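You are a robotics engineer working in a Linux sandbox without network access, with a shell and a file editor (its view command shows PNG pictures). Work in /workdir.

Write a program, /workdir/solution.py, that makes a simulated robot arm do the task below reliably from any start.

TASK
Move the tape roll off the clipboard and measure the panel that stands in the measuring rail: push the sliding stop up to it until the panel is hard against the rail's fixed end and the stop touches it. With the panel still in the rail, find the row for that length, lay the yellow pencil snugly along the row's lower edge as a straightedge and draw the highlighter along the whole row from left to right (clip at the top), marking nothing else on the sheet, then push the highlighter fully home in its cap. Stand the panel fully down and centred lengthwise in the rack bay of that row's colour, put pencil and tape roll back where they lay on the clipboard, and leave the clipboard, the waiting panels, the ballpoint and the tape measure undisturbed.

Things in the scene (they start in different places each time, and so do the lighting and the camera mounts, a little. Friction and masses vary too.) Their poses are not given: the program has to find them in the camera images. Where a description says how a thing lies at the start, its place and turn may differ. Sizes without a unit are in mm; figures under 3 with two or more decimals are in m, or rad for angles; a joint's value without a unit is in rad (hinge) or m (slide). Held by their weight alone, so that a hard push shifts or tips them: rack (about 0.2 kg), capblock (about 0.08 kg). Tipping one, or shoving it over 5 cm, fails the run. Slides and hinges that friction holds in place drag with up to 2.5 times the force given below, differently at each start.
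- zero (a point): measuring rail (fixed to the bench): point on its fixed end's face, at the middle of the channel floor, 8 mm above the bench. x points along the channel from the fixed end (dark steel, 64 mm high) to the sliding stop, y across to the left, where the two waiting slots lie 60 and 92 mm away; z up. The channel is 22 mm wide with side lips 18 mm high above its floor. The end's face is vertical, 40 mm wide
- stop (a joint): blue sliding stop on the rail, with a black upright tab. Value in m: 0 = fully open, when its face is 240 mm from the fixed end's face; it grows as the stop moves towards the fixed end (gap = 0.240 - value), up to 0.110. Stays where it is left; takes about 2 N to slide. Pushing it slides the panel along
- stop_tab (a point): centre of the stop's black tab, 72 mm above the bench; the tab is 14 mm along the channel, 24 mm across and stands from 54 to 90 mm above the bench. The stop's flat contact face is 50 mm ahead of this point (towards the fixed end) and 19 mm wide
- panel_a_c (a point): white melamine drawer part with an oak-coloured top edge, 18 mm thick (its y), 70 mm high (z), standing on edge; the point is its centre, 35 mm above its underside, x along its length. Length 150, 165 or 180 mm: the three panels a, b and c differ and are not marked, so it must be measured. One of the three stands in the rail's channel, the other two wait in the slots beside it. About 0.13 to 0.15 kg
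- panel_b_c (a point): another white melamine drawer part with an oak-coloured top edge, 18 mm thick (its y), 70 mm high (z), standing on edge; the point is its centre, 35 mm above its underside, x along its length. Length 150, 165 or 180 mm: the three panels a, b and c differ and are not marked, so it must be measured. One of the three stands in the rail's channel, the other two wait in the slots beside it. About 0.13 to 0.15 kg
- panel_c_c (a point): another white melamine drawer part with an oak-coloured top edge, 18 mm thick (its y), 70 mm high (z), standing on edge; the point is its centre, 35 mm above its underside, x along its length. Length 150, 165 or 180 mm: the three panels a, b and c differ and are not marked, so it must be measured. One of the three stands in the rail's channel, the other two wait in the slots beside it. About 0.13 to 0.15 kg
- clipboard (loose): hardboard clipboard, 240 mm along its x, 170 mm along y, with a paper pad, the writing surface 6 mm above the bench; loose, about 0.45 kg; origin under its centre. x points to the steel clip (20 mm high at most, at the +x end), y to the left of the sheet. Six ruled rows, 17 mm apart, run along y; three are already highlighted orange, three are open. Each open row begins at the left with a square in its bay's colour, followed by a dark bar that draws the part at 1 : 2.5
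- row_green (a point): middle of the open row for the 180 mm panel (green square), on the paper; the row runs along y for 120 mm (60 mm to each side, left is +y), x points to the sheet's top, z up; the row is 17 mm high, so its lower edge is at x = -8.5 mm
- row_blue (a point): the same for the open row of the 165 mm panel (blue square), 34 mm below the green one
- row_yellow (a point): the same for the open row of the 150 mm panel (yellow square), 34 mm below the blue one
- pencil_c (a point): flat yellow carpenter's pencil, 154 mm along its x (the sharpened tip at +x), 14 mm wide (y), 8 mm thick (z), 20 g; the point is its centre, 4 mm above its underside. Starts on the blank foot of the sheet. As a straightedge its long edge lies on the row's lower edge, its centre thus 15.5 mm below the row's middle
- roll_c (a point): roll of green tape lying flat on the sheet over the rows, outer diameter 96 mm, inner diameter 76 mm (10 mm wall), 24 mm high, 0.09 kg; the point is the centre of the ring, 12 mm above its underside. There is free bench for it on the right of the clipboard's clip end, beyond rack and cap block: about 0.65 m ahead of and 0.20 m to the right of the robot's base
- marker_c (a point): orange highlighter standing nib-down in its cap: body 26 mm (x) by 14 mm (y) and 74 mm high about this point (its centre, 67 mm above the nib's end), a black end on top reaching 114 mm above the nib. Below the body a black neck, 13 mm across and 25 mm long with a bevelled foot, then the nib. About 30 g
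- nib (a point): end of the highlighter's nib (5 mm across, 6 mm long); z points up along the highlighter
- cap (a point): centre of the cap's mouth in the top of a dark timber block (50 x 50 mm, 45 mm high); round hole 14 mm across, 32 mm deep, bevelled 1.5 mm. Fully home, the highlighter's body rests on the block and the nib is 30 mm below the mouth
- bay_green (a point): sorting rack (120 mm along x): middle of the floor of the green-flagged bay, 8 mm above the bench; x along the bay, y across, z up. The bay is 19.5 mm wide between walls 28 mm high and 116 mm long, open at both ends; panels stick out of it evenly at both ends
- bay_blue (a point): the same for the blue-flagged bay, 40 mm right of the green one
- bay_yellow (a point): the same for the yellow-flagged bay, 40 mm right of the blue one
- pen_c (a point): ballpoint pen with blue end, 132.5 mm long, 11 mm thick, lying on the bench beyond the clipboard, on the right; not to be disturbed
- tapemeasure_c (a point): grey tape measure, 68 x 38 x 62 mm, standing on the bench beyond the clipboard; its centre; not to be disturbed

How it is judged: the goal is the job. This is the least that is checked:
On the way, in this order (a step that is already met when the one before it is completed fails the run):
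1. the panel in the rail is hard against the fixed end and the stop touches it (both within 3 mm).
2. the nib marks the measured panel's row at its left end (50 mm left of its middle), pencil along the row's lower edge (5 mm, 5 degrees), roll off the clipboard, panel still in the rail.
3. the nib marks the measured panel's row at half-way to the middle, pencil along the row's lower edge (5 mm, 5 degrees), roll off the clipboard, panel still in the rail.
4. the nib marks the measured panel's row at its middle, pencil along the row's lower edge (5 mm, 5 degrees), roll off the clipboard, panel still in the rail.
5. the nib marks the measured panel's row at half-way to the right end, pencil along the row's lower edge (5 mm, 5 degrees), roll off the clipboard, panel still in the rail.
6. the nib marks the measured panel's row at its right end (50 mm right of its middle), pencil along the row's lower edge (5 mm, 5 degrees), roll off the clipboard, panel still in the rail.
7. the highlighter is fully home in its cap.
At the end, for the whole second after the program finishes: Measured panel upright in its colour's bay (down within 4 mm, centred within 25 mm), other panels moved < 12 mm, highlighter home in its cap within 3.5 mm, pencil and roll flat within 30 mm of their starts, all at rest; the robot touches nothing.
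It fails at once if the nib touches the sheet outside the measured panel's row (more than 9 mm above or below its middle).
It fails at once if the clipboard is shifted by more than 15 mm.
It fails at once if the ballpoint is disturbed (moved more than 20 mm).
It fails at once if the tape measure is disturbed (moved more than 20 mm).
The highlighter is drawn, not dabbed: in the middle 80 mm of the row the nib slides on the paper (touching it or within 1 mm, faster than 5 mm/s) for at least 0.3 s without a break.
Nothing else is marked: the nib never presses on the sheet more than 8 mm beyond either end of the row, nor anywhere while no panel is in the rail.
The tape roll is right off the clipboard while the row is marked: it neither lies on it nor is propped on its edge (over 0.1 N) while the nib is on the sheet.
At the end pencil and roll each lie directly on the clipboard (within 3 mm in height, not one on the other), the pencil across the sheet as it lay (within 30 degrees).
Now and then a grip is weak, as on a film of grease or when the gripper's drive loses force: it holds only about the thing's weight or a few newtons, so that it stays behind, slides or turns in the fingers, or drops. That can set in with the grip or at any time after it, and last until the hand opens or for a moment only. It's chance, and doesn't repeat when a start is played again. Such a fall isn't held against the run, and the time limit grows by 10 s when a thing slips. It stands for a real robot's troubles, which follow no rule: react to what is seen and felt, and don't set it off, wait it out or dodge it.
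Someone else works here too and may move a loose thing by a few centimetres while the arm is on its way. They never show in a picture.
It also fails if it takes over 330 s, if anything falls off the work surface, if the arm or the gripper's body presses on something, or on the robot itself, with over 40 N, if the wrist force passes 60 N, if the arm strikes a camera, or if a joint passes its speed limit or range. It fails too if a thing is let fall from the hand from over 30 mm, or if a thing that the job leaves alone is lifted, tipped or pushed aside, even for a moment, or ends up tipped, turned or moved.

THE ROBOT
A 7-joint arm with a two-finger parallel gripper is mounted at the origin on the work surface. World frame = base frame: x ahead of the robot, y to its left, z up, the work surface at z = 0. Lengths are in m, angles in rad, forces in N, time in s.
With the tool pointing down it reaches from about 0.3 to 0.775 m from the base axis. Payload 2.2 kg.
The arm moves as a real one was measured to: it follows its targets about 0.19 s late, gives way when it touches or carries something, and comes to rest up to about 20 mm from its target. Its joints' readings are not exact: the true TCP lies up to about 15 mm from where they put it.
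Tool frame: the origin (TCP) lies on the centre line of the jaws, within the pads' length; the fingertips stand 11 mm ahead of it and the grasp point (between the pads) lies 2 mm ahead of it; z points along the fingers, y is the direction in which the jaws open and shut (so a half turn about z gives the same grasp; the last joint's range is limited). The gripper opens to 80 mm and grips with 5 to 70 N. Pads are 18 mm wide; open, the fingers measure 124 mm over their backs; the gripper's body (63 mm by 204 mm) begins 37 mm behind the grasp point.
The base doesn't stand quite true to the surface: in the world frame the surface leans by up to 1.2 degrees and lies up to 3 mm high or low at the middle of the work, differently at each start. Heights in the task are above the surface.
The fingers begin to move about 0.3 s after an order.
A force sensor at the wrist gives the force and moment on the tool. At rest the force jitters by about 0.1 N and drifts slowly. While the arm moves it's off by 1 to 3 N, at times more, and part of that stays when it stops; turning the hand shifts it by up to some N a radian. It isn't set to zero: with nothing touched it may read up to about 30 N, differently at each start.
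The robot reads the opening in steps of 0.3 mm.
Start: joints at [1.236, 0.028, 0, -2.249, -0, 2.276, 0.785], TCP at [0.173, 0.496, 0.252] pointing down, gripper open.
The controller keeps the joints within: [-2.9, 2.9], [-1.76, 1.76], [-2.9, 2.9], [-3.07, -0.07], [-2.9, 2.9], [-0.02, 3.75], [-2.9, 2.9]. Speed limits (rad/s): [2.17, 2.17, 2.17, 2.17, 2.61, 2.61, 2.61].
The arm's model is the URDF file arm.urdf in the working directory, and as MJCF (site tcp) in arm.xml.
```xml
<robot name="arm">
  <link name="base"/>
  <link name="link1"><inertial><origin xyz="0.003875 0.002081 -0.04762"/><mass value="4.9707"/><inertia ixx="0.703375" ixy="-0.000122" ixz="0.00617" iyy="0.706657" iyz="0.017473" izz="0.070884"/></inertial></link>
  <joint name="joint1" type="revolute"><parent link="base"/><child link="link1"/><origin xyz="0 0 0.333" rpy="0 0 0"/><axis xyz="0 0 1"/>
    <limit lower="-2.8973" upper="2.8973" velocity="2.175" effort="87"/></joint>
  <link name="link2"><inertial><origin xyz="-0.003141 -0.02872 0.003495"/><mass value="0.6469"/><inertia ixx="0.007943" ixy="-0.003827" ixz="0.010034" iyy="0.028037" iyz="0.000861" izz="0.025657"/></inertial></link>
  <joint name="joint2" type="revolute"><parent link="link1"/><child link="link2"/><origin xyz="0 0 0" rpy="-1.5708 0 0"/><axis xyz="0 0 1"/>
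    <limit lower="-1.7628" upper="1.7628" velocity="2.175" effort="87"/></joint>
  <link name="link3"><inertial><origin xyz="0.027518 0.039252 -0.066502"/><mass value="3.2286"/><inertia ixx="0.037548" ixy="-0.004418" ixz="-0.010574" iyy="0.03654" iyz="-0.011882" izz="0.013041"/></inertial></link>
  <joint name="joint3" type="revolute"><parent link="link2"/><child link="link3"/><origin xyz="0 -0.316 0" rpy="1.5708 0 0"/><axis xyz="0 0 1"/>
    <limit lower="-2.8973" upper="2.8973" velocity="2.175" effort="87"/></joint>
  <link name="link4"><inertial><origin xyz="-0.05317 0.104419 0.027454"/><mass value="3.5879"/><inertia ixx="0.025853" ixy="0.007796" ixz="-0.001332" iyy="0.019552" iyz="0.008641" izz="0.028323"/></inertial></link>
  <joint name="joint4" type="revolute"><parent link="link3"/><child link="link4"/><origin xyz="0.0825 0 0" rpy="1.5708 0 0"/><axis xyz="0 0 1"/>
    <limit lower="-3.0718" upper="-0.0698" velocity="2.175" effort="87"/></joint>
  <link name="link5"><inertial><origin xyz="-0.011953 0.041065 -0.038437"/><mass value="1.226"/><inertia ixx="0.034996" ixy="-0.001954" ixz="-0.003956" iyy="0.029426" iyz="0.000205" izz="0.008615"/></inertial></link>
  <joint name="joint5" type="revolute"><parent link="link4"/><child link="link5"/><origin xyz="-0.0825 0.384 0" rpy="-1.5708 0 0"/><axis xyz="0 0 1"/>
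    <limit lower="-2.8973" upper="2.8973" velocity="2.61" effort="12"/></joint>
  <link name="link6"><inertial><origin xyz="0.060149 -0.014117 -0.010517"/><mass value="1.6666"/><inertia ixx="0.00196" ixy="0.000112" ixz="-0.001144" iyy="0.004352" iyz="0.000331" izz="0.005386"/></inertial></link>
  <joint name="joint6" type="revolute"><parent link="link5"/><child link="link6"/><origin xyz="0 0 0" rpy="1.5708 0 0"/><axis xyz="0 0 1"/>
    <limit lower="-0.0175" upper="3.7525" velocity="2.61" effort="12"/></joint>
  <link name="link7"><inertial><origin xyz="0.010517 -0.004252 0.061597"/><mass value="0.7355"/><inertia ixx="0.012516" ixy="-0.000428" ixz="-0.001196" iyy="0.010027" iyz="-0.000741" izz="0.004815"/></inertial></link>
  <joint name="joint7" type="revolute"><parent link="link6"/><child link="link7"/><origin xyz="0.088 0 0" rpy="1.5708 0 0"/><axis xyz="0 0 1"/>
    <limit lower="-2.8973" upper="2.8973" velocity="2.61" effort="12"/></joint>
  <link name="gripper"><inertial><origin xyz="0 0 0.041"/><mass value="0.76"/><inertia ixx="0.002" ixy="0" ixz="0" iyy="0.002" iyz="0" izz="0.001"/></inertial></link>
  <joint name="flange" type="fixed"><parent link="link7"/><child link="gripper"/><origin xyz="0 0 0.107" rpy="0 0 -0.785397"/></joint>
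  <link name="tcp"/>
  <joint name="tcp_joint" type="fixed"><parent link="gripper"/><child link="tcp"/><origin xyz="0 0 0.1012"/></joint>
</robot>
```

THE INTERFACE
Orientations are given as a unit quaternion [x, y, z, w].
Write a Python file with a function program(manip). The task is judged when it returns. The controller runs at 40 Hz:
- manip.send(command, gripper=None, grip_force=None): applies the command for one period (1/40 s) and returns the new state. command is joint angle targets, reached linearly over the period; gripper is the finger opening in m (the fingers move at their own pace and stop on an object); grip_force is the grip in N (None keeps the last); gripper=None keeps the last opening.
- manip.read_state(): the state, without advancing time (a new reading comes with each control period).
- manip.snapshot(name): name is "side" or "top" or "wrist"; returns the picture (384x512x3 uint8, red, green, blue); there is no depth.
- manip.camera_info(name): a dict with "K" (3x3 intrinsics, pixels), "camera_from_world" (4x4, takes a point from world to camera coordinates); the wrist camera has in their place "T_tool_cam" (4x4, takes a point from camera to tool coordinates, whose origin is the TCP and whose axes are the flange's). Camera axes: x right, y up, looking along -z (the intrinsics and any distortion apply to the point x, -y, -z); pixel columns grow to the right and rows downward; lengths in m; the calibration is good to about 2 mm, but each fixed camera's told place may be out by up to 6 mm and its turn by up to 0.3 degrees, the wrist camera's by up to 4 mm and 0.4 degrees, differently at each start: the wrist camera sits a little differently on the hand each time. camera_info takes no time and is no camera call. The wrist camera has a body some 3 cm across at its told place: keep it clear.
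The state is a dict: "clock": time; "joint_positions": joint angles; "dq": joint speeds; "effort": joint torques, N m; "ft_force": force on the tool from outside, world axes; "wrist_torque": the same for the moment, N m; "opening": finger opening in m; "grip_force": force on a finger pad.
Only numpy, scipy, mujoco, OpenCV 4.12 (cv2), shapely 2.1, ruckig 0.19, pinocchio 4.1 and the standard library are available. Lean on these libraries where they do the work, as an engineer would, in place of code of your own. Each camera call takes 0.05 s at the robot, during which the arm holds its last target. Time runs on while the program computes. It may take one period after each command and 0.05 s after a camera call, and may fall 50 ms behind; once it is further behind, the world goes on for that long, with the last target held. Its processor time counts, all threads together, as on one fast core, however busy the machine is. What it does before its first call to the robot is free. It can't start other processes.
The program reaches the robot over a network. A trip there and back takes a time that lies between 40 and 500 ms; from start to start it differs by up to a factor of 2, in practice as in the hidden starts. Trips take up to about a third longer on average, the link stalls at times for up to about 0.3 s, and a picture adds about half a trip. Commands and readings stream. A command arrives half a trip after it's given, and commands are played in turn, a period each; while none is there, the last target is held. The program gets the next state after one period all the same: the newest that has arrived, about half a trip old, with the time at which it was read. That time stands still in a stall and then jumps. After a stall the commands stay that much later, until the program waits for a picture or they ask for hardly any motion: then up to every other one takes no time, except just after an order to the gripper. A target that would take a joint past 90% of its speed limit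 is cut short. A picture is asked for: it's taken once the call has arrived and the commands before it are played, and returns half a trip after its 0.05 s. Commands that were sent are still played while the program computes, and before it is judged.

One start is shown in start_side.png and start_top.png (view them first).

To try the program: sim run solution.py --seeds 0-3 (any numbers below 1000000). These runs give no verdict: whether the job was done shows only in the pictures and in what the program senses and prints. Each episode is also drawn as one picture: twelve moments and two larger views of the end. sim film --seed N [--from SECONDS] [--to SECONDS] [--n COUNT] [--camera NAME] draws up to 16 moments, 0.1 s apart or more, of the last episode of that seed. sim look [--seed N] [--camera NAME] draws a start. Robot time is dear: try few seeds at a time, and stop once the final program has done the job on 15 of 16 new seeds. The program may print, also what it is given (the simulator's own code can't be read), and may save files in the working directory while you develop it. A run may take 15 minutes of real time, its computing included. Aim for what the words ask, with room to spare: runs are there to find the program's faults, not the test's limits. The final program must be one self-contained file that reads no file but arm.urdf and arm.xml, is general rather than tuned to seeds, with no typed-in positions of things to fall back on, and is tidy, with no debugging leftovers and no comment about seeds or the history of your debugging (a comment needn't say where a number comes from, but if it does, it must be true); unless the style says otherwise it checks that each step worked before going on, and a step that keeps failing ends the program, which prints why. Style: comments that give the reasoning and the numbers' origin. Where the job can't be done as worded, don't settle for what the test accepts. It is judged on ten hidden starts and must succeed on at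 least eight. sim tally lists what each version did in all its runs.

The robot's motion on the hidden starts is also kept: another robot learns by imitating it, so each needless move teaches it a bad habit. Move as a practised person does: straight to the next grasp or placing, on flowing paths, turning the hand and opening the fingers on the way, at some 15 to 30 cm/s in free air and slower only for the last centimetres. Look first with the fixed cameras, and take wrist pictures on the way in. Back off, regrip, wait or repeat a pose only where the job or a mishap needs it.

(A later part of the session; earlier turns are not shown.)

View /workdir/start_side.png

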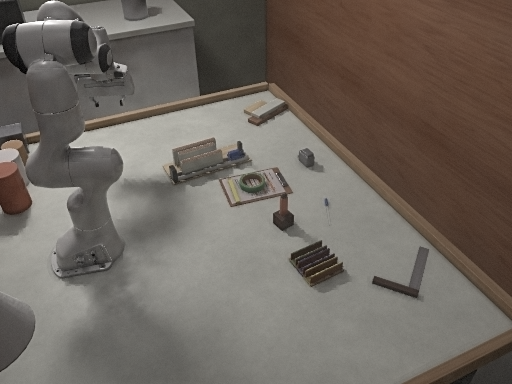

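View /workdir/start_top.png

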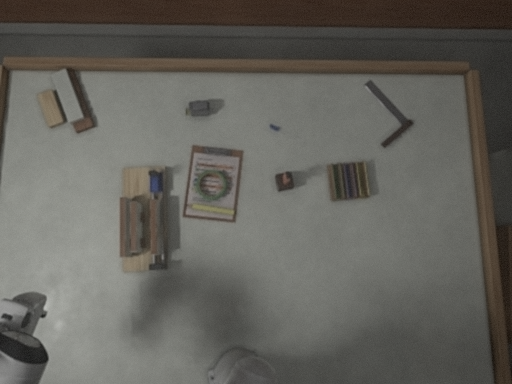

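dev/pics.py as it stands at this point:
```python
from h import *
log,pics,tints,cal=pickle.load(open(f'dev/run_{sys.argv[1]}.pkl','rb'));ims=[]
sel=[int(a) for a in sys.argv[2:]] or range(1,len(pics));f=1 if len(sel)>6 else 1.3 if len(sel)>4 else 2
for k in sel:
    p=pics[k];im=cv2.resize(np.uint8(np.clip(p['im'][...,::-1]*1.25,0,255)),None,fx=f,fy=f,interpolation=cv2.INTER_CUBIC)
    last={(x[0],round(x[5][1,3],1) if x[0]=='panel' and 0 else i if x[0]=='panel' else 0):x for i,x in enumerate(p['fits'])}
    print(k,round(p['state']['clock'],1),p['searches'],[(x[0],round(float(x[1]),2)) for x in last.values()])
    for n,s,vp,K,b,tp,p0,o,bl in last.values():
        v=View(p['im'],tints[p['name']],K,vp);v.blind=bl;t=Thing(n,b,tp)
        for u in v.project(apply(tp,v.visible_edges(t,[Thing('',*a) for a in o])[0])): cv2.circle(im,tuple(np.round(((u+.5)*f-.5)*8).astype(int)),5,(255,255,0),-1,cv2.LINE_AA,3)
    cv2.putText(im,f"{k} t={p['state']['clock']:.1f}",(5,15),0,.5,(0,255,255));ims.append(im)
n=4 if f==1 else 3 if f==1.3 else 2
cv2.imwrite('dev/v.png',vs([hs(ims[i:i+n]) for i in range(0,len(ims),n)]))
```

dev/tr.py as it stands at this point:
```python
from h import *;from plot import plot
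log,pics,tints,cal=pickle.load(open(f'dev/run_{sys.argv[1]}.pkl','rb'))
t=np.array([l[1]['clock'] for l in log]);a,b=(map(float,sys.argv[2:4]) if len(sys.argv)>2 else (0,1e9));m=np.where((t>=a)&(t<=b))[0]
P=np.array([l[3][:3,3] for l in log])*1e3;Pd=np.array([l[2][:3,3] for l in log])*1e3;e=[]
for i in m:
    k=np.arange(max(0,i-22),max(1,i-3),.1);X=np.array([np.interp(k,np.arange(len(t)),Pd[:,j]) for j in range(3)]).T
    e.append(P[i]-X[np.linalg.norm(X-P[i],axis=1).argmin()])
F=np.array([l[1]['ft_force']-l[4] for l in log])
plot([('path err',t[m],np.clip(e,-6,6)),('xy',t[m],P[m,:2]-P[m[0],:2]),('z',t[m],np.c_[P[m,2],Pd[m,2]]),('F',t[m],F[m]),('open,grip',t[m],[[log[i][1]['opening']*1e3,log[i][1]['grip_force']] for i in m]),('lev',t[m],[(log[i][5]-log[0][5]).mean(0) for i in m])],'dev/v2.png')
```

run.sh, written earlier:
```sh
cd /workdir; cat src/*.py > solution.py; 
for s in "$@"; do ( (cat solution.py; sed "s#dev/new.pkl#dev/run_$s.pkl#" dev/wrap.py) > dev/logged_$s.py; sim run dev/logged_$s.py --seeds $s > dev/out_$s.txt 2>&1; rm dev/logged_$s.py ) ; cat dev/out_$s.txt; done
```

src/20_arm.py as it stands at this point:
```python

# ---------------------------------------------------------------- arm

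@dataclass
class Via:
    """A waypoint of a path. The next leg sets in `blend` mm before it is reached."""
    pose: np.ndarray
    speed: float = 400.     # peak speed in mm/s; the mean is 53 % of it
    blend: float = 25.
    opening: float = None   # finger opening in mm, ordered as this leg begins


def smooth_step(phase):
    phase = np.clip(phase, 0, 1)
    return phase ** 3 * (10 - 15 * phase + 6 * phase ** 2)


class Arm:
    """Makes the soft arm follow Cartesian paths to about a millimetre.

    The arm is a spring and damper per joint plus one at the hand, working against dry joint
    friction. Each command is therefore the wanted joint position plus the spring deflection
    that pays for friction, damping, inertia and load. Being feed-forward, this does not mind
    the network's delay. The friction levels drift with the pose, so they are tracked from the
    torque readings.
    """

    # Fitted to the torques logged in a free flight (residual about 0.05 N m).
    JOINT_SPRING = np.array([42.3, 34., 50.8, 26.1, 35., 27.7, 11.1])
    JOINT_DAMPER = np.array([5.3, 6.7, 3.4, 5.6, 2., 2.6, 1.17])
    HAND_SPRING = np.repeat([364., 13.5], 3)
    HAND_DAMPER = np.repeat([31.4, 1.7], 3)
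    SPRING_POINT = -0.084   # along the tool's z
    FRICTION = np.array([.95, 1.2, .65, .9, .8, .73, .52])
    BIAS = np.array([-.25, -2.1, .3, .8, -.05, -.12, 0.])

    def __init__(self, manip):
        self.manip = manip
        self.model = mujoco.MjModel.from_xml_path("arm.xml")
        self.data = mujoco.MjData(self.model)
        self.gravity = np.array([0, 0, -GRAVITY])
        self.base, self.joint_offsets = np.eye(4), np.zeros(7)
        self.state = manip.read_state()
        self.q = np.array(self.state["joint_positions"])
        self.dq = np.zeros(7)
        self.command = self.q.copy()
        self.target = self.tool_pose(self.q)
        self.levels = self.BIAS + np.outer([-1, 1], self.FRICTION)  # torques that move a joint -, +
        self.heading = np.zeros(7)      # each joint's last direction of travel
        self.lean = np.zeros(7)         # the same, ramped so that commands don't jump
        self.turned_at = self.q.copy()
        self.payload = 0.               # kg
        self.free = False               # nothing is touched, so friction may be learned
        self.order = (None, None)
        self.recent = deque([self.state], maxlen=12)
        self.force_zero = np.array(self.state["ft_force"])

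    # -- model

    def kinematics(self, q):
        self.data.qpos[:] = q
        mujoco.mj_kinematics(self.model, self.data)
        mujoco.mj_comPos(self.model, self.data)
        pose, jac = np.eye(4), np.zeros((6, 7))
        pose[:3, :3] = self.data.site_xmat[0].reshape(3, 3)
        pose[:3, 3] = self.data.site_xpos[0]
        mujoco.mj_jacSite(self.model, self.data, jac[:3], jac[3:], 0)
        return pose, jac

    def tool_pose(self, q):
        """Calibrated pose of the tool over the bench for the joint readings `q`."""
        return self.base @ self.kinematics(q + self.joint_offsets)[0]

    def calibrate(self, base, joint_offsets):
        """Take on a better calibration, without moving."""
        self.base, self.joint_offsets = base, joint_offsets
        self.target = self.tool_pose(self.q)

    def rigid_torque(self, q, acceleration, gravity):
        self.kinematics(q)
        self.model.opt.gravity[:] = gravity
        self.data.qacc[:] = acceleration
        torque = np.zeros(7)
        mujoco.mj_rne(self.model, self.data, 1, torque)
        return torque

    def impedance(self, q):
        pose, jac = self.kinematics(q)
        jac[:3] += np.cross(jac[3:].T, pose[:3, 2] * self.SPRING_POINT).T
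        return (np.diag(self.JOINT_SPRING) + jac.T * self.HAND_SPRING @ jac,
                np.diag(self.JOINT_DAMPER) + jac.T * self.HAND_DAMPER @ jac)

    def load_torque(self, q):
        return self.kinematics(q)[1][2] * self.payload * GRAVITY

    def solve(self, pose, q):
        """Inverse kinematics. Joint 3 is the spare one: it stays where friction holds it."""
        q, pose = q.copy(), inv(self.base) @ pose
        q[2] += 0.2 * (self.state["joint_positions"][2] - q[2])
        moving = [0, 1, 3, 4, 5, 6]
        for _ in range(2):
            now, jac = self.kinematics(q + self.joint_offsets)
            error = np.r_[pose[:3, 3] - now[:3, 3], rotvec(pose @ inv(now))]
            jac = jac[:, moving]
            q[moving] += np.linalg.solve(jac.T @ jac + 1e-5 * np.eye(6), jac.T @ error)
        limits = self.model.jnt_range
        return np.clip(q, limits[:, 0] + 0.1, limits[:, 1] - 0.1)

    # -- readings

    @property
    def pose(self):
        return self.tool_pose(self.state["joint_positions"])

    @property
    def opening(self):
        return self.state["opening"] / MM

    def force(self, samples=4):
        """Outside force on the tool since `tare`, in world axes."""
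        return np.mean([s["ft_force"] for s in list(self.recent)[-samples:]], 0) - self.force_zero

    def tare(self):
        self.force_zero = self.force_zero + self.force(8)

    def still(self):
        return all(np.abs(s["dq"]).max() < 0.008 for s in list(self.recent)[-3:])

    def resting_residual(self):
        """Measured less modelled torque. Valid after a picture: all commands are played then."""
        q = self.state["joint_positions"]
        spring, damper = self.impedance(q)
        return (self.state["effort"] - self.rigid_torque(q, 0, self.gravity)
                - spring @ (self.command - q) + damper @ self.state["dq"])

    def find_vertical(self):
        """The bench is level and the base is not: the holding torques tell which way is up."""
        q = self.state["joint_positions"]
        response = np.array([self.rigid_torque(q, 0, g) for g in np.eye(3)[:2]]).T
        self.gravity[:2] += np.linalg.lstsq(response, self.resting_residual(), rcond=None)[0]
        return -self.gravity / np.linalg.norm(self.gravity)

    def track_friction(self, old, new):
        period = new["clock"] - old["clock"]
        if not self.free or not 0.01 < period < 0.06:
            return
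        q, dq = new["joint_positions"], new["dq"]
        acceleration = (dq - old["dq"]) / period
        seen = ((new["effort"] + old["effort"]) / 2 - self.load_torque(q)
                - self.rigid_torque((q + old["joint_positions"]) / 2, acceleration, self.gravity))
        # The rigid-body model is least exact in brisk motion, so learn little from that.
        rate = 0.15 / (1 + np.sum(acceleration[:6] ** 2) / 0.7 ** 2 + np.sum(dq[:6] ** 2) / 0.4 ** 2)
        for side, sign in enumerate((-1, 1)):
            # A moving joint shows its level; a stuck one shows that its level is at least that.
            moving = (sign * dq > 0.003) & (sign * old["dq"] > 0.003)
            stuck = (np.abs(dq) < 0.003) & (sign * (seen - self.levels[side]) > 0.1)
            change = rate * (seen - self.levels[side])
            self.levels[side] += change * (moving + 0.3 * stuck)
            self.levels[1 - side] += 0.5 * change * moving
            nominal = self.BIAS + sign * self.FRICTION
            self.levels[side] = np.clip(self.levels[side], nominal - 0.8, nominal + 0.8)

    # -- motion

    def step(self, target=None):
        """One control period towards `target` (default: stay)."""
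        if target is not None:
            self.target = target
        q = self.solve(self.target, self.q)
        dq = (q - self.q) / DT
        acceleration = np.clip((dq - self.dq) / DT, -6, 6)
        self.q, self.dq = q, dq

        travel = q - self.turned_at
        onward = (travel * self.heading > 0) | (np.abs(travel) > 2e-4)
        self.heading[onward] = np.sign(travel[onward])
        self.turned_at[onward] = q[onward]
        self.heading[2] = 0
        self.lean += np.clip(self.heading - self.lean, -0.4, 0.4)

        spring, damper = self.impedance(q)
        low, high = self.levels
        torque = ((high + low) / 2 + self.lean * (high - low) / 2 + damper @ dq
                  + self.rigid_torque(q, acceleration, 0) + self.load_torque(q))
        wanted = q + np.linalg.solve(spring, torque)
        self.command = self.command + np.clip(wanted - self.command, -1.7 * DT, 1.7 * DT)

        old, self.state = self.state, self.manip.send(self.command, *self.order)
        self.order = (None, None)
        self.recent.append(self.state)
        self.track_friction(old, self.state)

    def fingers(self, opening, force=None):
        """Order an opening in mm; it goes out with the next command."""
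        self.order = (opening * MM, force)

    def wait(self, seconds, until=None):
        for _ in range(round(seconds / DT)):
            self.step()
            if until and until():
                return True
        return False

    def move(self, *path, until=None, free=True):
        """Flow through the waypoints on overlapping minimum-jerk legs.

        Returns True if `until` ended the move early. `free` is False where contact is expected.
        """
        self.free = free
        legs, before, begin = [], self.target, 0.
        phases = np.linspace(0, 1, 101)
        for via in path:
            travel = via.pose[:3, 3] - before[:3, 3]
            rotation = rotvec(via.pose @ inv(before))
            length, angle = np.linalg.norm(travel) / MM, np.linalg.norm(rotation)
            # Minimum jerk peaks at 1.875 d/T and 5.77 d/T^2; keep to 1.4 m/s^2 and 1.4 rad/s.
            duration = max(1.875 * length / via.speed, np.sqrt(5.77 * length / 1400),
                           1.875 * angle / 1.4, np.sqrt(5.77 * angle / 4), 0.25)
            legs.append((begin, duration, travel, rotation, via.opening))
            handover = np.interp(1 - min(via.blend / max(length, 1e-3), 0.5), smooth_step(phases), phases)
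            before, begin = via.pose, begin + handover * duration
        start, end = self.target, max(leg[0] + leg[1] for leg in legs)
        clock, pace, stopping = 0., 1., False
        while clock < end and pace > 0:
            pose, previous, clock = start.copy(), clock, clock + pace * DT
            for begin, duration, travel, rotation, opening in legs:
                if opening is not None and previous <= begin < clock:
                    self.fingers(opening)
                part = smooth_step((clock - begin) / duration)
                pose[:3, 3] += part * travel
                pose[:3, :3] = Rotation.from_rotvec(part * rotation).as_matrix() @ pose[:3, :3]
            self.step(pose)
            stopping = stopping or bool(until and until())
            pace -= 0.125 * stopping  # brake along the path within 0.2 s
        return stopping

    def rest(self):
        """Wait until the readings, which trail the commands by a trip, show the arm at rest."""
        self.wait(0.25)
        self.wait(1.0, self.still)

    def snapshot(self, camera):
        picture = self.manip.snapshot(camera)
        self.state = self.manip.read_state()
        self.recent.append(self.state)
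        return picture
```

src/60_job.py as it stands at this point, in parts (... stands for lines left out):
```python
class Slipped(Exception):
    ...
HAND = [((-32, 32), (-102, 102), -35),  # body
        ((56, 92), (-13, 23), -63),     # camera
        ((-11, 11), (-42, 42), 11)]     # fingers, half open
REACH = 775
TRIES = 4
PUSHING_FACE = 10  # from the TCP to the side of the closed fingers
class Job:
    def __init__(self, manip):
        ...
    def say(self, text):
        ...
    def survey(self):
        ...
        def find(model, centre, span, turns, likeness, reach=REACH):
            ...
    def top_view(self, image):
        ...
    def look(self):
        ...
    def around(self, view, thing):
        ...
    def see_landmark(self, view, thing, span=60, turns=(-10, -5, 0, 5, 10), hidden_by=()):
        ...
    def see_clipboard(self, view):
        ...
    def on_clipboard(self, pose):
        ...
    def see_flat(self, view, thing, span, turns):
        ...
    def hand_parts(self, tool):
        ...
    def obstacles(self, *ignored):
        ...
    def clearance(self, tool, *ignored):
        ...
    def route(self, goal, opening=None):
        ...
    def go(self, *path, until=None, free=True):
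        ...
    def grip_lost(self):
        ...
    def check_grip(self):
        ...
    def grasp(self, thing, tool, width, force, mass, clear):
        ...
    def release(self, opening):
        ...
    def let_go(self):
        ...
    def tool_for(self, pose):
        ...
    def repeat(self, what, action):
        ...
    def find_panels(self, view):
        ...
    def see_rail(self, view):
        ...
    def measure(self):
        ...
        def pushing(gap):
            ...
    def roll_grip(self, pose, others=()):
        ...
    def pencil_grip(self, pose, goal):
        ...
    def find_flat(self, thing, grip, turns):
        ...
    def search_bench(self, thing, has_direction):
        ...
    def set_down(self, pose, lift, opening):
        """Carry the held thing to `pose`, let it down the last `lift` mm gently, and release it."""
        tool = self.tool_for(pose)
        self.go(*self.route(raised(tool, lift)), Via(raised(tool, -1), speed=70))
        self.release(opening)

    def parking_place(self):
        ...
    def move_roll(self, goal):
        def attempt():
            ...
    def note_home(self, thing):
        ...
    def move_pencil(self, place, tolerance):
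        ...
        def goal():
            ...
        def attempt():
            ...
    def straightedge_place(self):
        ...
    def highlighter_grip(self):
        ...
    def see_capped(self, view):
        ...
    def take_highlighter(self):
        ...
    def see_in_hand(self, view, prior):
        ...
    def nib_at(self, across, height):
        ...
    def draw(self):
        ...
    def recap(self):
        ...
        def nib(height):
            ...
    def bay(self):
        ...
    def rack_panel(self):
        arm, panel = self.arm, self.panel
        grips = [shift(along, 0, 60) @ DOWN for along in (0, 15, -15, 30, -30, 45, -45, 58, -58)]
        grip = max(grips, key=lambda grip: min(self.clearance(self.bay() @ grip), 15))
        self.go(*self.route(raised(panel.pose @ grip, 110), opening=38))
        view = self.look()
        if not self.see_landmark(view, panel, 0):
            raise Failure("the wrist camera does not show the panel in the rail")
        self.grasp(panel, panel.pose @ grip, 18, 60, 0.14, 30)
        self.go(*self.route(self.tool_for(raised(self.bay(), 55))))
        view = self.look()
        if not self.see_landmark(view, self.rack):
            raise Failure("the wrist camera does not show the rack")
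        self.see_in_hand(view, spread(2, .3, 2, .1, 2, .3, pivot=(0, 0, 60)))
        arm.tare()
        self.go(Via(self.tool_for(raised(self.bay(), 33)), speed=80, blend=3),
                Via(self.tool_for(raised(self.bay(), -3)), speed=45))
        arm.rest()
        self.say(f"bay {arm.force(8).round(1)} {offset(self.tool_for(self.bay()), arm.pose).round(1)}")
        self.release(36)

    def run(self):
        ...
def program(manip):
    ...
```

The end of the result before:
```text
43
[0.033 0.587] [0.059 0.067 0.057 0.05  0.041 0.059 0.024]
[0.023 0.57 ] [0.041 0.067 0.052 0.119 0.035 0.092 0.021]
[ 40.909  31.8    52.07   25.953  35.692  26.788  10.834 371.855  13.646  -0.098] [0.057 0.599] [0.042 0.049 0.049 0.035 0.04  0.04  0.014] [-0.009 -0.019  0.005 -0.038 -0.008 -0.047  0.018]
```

```bash
cd /workdir; python3 - <<'E'
s=open('src/20_arm.py').read()
s=s.replace("[42.3, 34., 50.8, 26.1, 35., 27.7, 11.1]","[41., 32., 52., 26., 35.7, 26.8, 10.8]").replace("[364., 13.5]","[372., 13.6]").replace("-0.084 ","-0.098 ")
s=s.replace("[5.3, 6.7, 3.4, 5.6, 2., 2.6, 1.17]","[4.9, 6.2, 3.5, 5.4, 2.5, 2.6, 1.12]")
s=s.replace("[.95, 1.2, .65, .9, .8, .73, .52]","[.92, 1.21, .7, .91, .83, .73, .54]").replace("[-.25, -2.1, .3, .8, -.05, -.12, 0.]","[-.37, -.4, .25, .8, -.07, -.13, 0.]")
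s=s.replace('''
    def __init__(self, manip):''','''    SHOULDER_SAG = 0.048    # share of its gravity load that joint 2 does not carry by itself

    def __init__(self, manip):''')
s=s.replace('''    def rigid_torque(self, q, acceleration, gravity):
        self.kinematics(q)
        self.model.opt.gravity[:] = gravity
        self.data.qacc[:] = acceleration
''','''    def rigid_torque(self, q, gravity, speed=0, acceleration=0):
        self.kinematics(q)
        self.model.opt.gravity[:] = gravity
        self.data.qvel[:], self.data.qacc[:] = speed, acceleration
        mujoco.mj_comVel(self.model, self.data)
''')
s=s.replace('''        return self.kinematics(q)[1][2] * self.payload * GRAVITY
''','''        """The weight that the arm's own gravity compensation leaves to the springs."""
        torque = self.kinematics(q)[1][2] * self.payload * GRAVITY
        torque[1] += self.SHOULDER_SAG * self.rigid_torque(q, self.gravity)[1]
        return torque
''')
s=s.replace("self.rigid_torque(q, 0, self.gravity)","self.rigid_torque(q, self.gravity)").replace("self.rigid_torque(q, 0, g)","self.rigid_torque(q, g)")
s=s.replace("/ 2, acceleration, self.gravity))","/ 2, self.gravity, dq, 0.9 * acceleration))").replace("self.rigid_torque(q, acceleration, 0)","self.rigid_torque(q, 0, dq, 0.9 * acceleration)")
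s=s.replace('''        if not self.free or not 0.01 < period < 0.06:''','''        # Readings trail the commands, so a contact still shows in them for a while.
        self.free_for = self.free_for + DT if self.free and not self.payload else 0.
        if self.free_for < 0.7 or not 0.01 < period < 0.06:''')
s=s.replace("        self.order = (None, None)\n        self.recent = ","        self.free_for = 0.\n        self.order = (None, None)\n        self.recent = ")
s=s.replace("rate = 0.15 /","rate = 0.08 /").replace("speed: float = 400.","speed: float = 360.").replace("length / 1400","length / 900").replace("1.4 m/s^2","0.9 m/s^2")
open('src/20_arm.py','w').write(s)
s=open('src/60_job.py').read()
s=s.replace("Via(raised(tool, -1), speed=70)","Via(raised(tool, -1), speed=45)")
s=s.replace("self.see_landmark(view, panel, 0)","self.see_landmark(view, panel, 14, range(-3, 4))")
open('src/60_job.py','w').write(s)
E
bash dev/run.sh 0 1 2; python3 dev/pics.py 1; python3 dev/tr.py 1
```

View /workdir/dev/v.png

View /workdir/dev/v2.png

```text
seed 0: ran (70.48 s, 2.0 s of it while the program computed)
  peaks (forces smoothed over 0.04 s; joint_speed as a share of its limit): {'wrist_N': 13.93, 'joint_speed': 0.66}
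  printed:
      7.9 s  stop home with 13 N at 168.0 mm; the panel looks 165 mm long
     22.7 s  pencil laid -0.6 mm across, +0.3 mm along, -0.3 degrees off
     30.9 s  highlighter in hand 0.79 [-0.4 -0.1  0.4 -0.   0.2 -0. ]
     32.3 s  nib [-1.  -0.1  0.6] [ 0.5 -0.1 -0.1]
     32.8 s  nib [-1.5 -0.1  1.8] [ 0.8 -0.1  0.2]
     37.6 s  highlighter in hand 0.98 [ 0.1 -0.1  0.6 -0.1  0.   0. ]
     40.1 s  cap [-1.3  1.6  6.9] [ 3.2  1.  -0.2]
     42.0 s  highlighter -0.4 mm from home
     51.1 s  panel in hand 0.00 [ 1.2  0.1  0.9 -0.  -1.2  0.1]
     53.4 s  bay [ 0.1 -0.1  2.8] [0.8 0.8 0.4]
     61.6 s  pencil laid -1.2 mm across, -0.1 mm along, -0.2 degrees off
     69.0 s  done
    cal [-0.14, 0.36, 0.31, 0.05, 1.21, -1.1, -2.43, -1.73, -1.42, -1.16, -0.0, 0.38, 0.05, 1.09, 1.69, 0.36, -0.12, 0.08, -0.05, 3.54, 0.37, -0.08]
seed 0 drawn, picture: /workdir/pics/film_31_0.png
1 run
seed 1: ran (74.08 s, 2.01 s of it while the program computed)
  peaks (forces smoothed over 0.04 s; joint_speed as a share of its limit): {'wrist_N': 20.17, 'joint_speed': 0.66}
  printed:
      7.7 s  stop home with 14 N at 157.4 mm; the panel looks 150 mm long
     24.6 s  pencil laid -0.4 mm across, -0.2 mm along, -0.3 degrees off
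     31.9 s  highlighter in hand 0.59 [-0.3 -0.7 -1.4 -0.1  0.1 -0.1]
     33.2 s  nib [-0.4 -0.4  1.6] [0.1 0.  0.5]
     37.5 s  highlighter in hand 1.00 [ 0.4  0.7  0.3  0.1 -0.1  0.1]
     40.0 s  cap [-0.7  0.9  2.6] [1.  0.2 1.4]
     42.0 s  highlighter -1.5 mm from home
     51.3 s  panel in hand 1.00 [ 1.3  0.3  1.6 -0.   0.2  0. ]
     53.6 s  bay [-6.4  6.  20.6] [  0.7   0.3 -26.7]
     62.6 s  pencil laid +0.0 mm across, +0.2 mm along, -0.2 degrees off
     72.6 s  done
    cal [0.1, 0.17, 0.12, 0.05, 1.69, -1.53, -3.16, 2.81, -0.88, -1.62, -0.04, 0.21, 0.09, 3.41, -0.92, 0.23, 0.07, 0.24, -0.06, 2.42, -0.23, 0.91]
seed 1 drawn, picture: /workdir/pics/film_32_1.png
1 run
seed 2: ran (56.87 s, 2.23 s of it while the program computed)
  peaks (forces smoothed over 0.04 s; joint_speed as a share of its limit): {'wrist_N': 13.86, 'joint_speed': 0.64}
  printed:
      7.2 s  stop home with 13 N at 182.0 mm; the panel looks 180 mm long
     19.5 s  the pencil has been moved by 26 mm
     24.7 s  pencil laid +0.9 mm across, -20.1 mm along, -179.6 degrees off
     24.7 s  laying the pencil: it does not lie true; trying again
     34.3 s  pencil laid +0.3 mm across, -1.2 mm along, -62.2 degrees off
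     34.3 s  laying the pencil: it does not lie true; trying again
     45.1 s  pencil laid +0.6 mm across, -20.3 mm along, -179.7 degrees off
     45.1 s  laying the pencil: it does not lie true; trying again
     54.6 s  pencil laid +20.3 mm across, -12.4 mm along, +117.3 degrees off
     54.6 s  laying the pencil: it does not lie true; trying again
     55.4 s  giving up: laying the pencil failed 4 times
    cal [0.09, 0.24, 0.09, 0.22, 1.55, -1.17, -2.71, 0.31, -1.83, -3.14, 0.0, -0.18, -0.25, 0.44, 1.13, 0.24, -0.09, 0.04, 0.03, 3.09, 0.7, -0.42]
seed 2 drawn, picture: /workdir/pics/film_33_2.png
1 run
1 0.5 [('rail', 0.63), ('rail', 0.68), ('clipboard', 0.61), ('clipboard', 0.6), ('rack', 0.7), ('rack', 0.72), ('cap block', 0.82), ('cap block', 0.76), ('tape measure', 0.84), ('tape measure', 0.89), ('ballpoint', 0.74), ('ballpoint', 0.74), ('tape roll', 0.53), ('pencil', 0.79)] [('clipboard', 0.4), ('rail', 0.58)]
2 3.1 [('rail', 0.81), ('stop', 0.89)] [('panel', 0.94), ('panel', 0.92), ('panel', 0.98), ('rail', 0.49), ('stop', 0.59)]
3 10.9 [('clipboard', 0.4), ('tape roll', 0.84)] [('clipboard', 0.78), ('tape roll', 0.84)]
4 19.8 [('clipboard', 0.7), ('pencil', 0.94), ('pencil', 0.94)] [('clipboard', 0.99), ('pencil', 0.9)]
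5 24.6 [('clipboard', 0.79), ('pencil', 0.94), ('pencil', 0.95)] [('clipboard', 1.0), ('pencil', 0.89)]
6 27.7 [('cap block', 0.72), ('cap block', 0.83)] [('cap block', 0.83), ('highlighter', 0.84)]
7 31.9 [('clipboard', 0.74)] [('clipboard', 1.0), ('highlighter', 0.59)]
8 37.5 [('cap block', 0.84)] [('cap block', 0.73), ('highlighter', 1.0)]
9 42.0 [('cap block', 0.85), ('cap block', 0.83)] [('cap block', 0.88), ('highlighter', 0.8)]
10 45.1 [('panel', 0.89)] [('panel', 1.0)]
11 51.3 [('rack', 0.79)] [('rack', 0.94), ('panel', 1.0)]
12 57.7 [('clipboard', 0.8), ('pencil', 0.94), ('pencil', 0.95)] [('clipboard', 1.0), ('pencil', 0.88)]
13 62.6 [('clipboard', 0.74), ('pencil', 0.94), ('pencil', 0.94)] [('clipboard', 0.99), ('pencil', 0.91)]
14 65.5 [('tape roll', 0.88)] [('tape roll', 0.81)]
15 72.6 [] []
```

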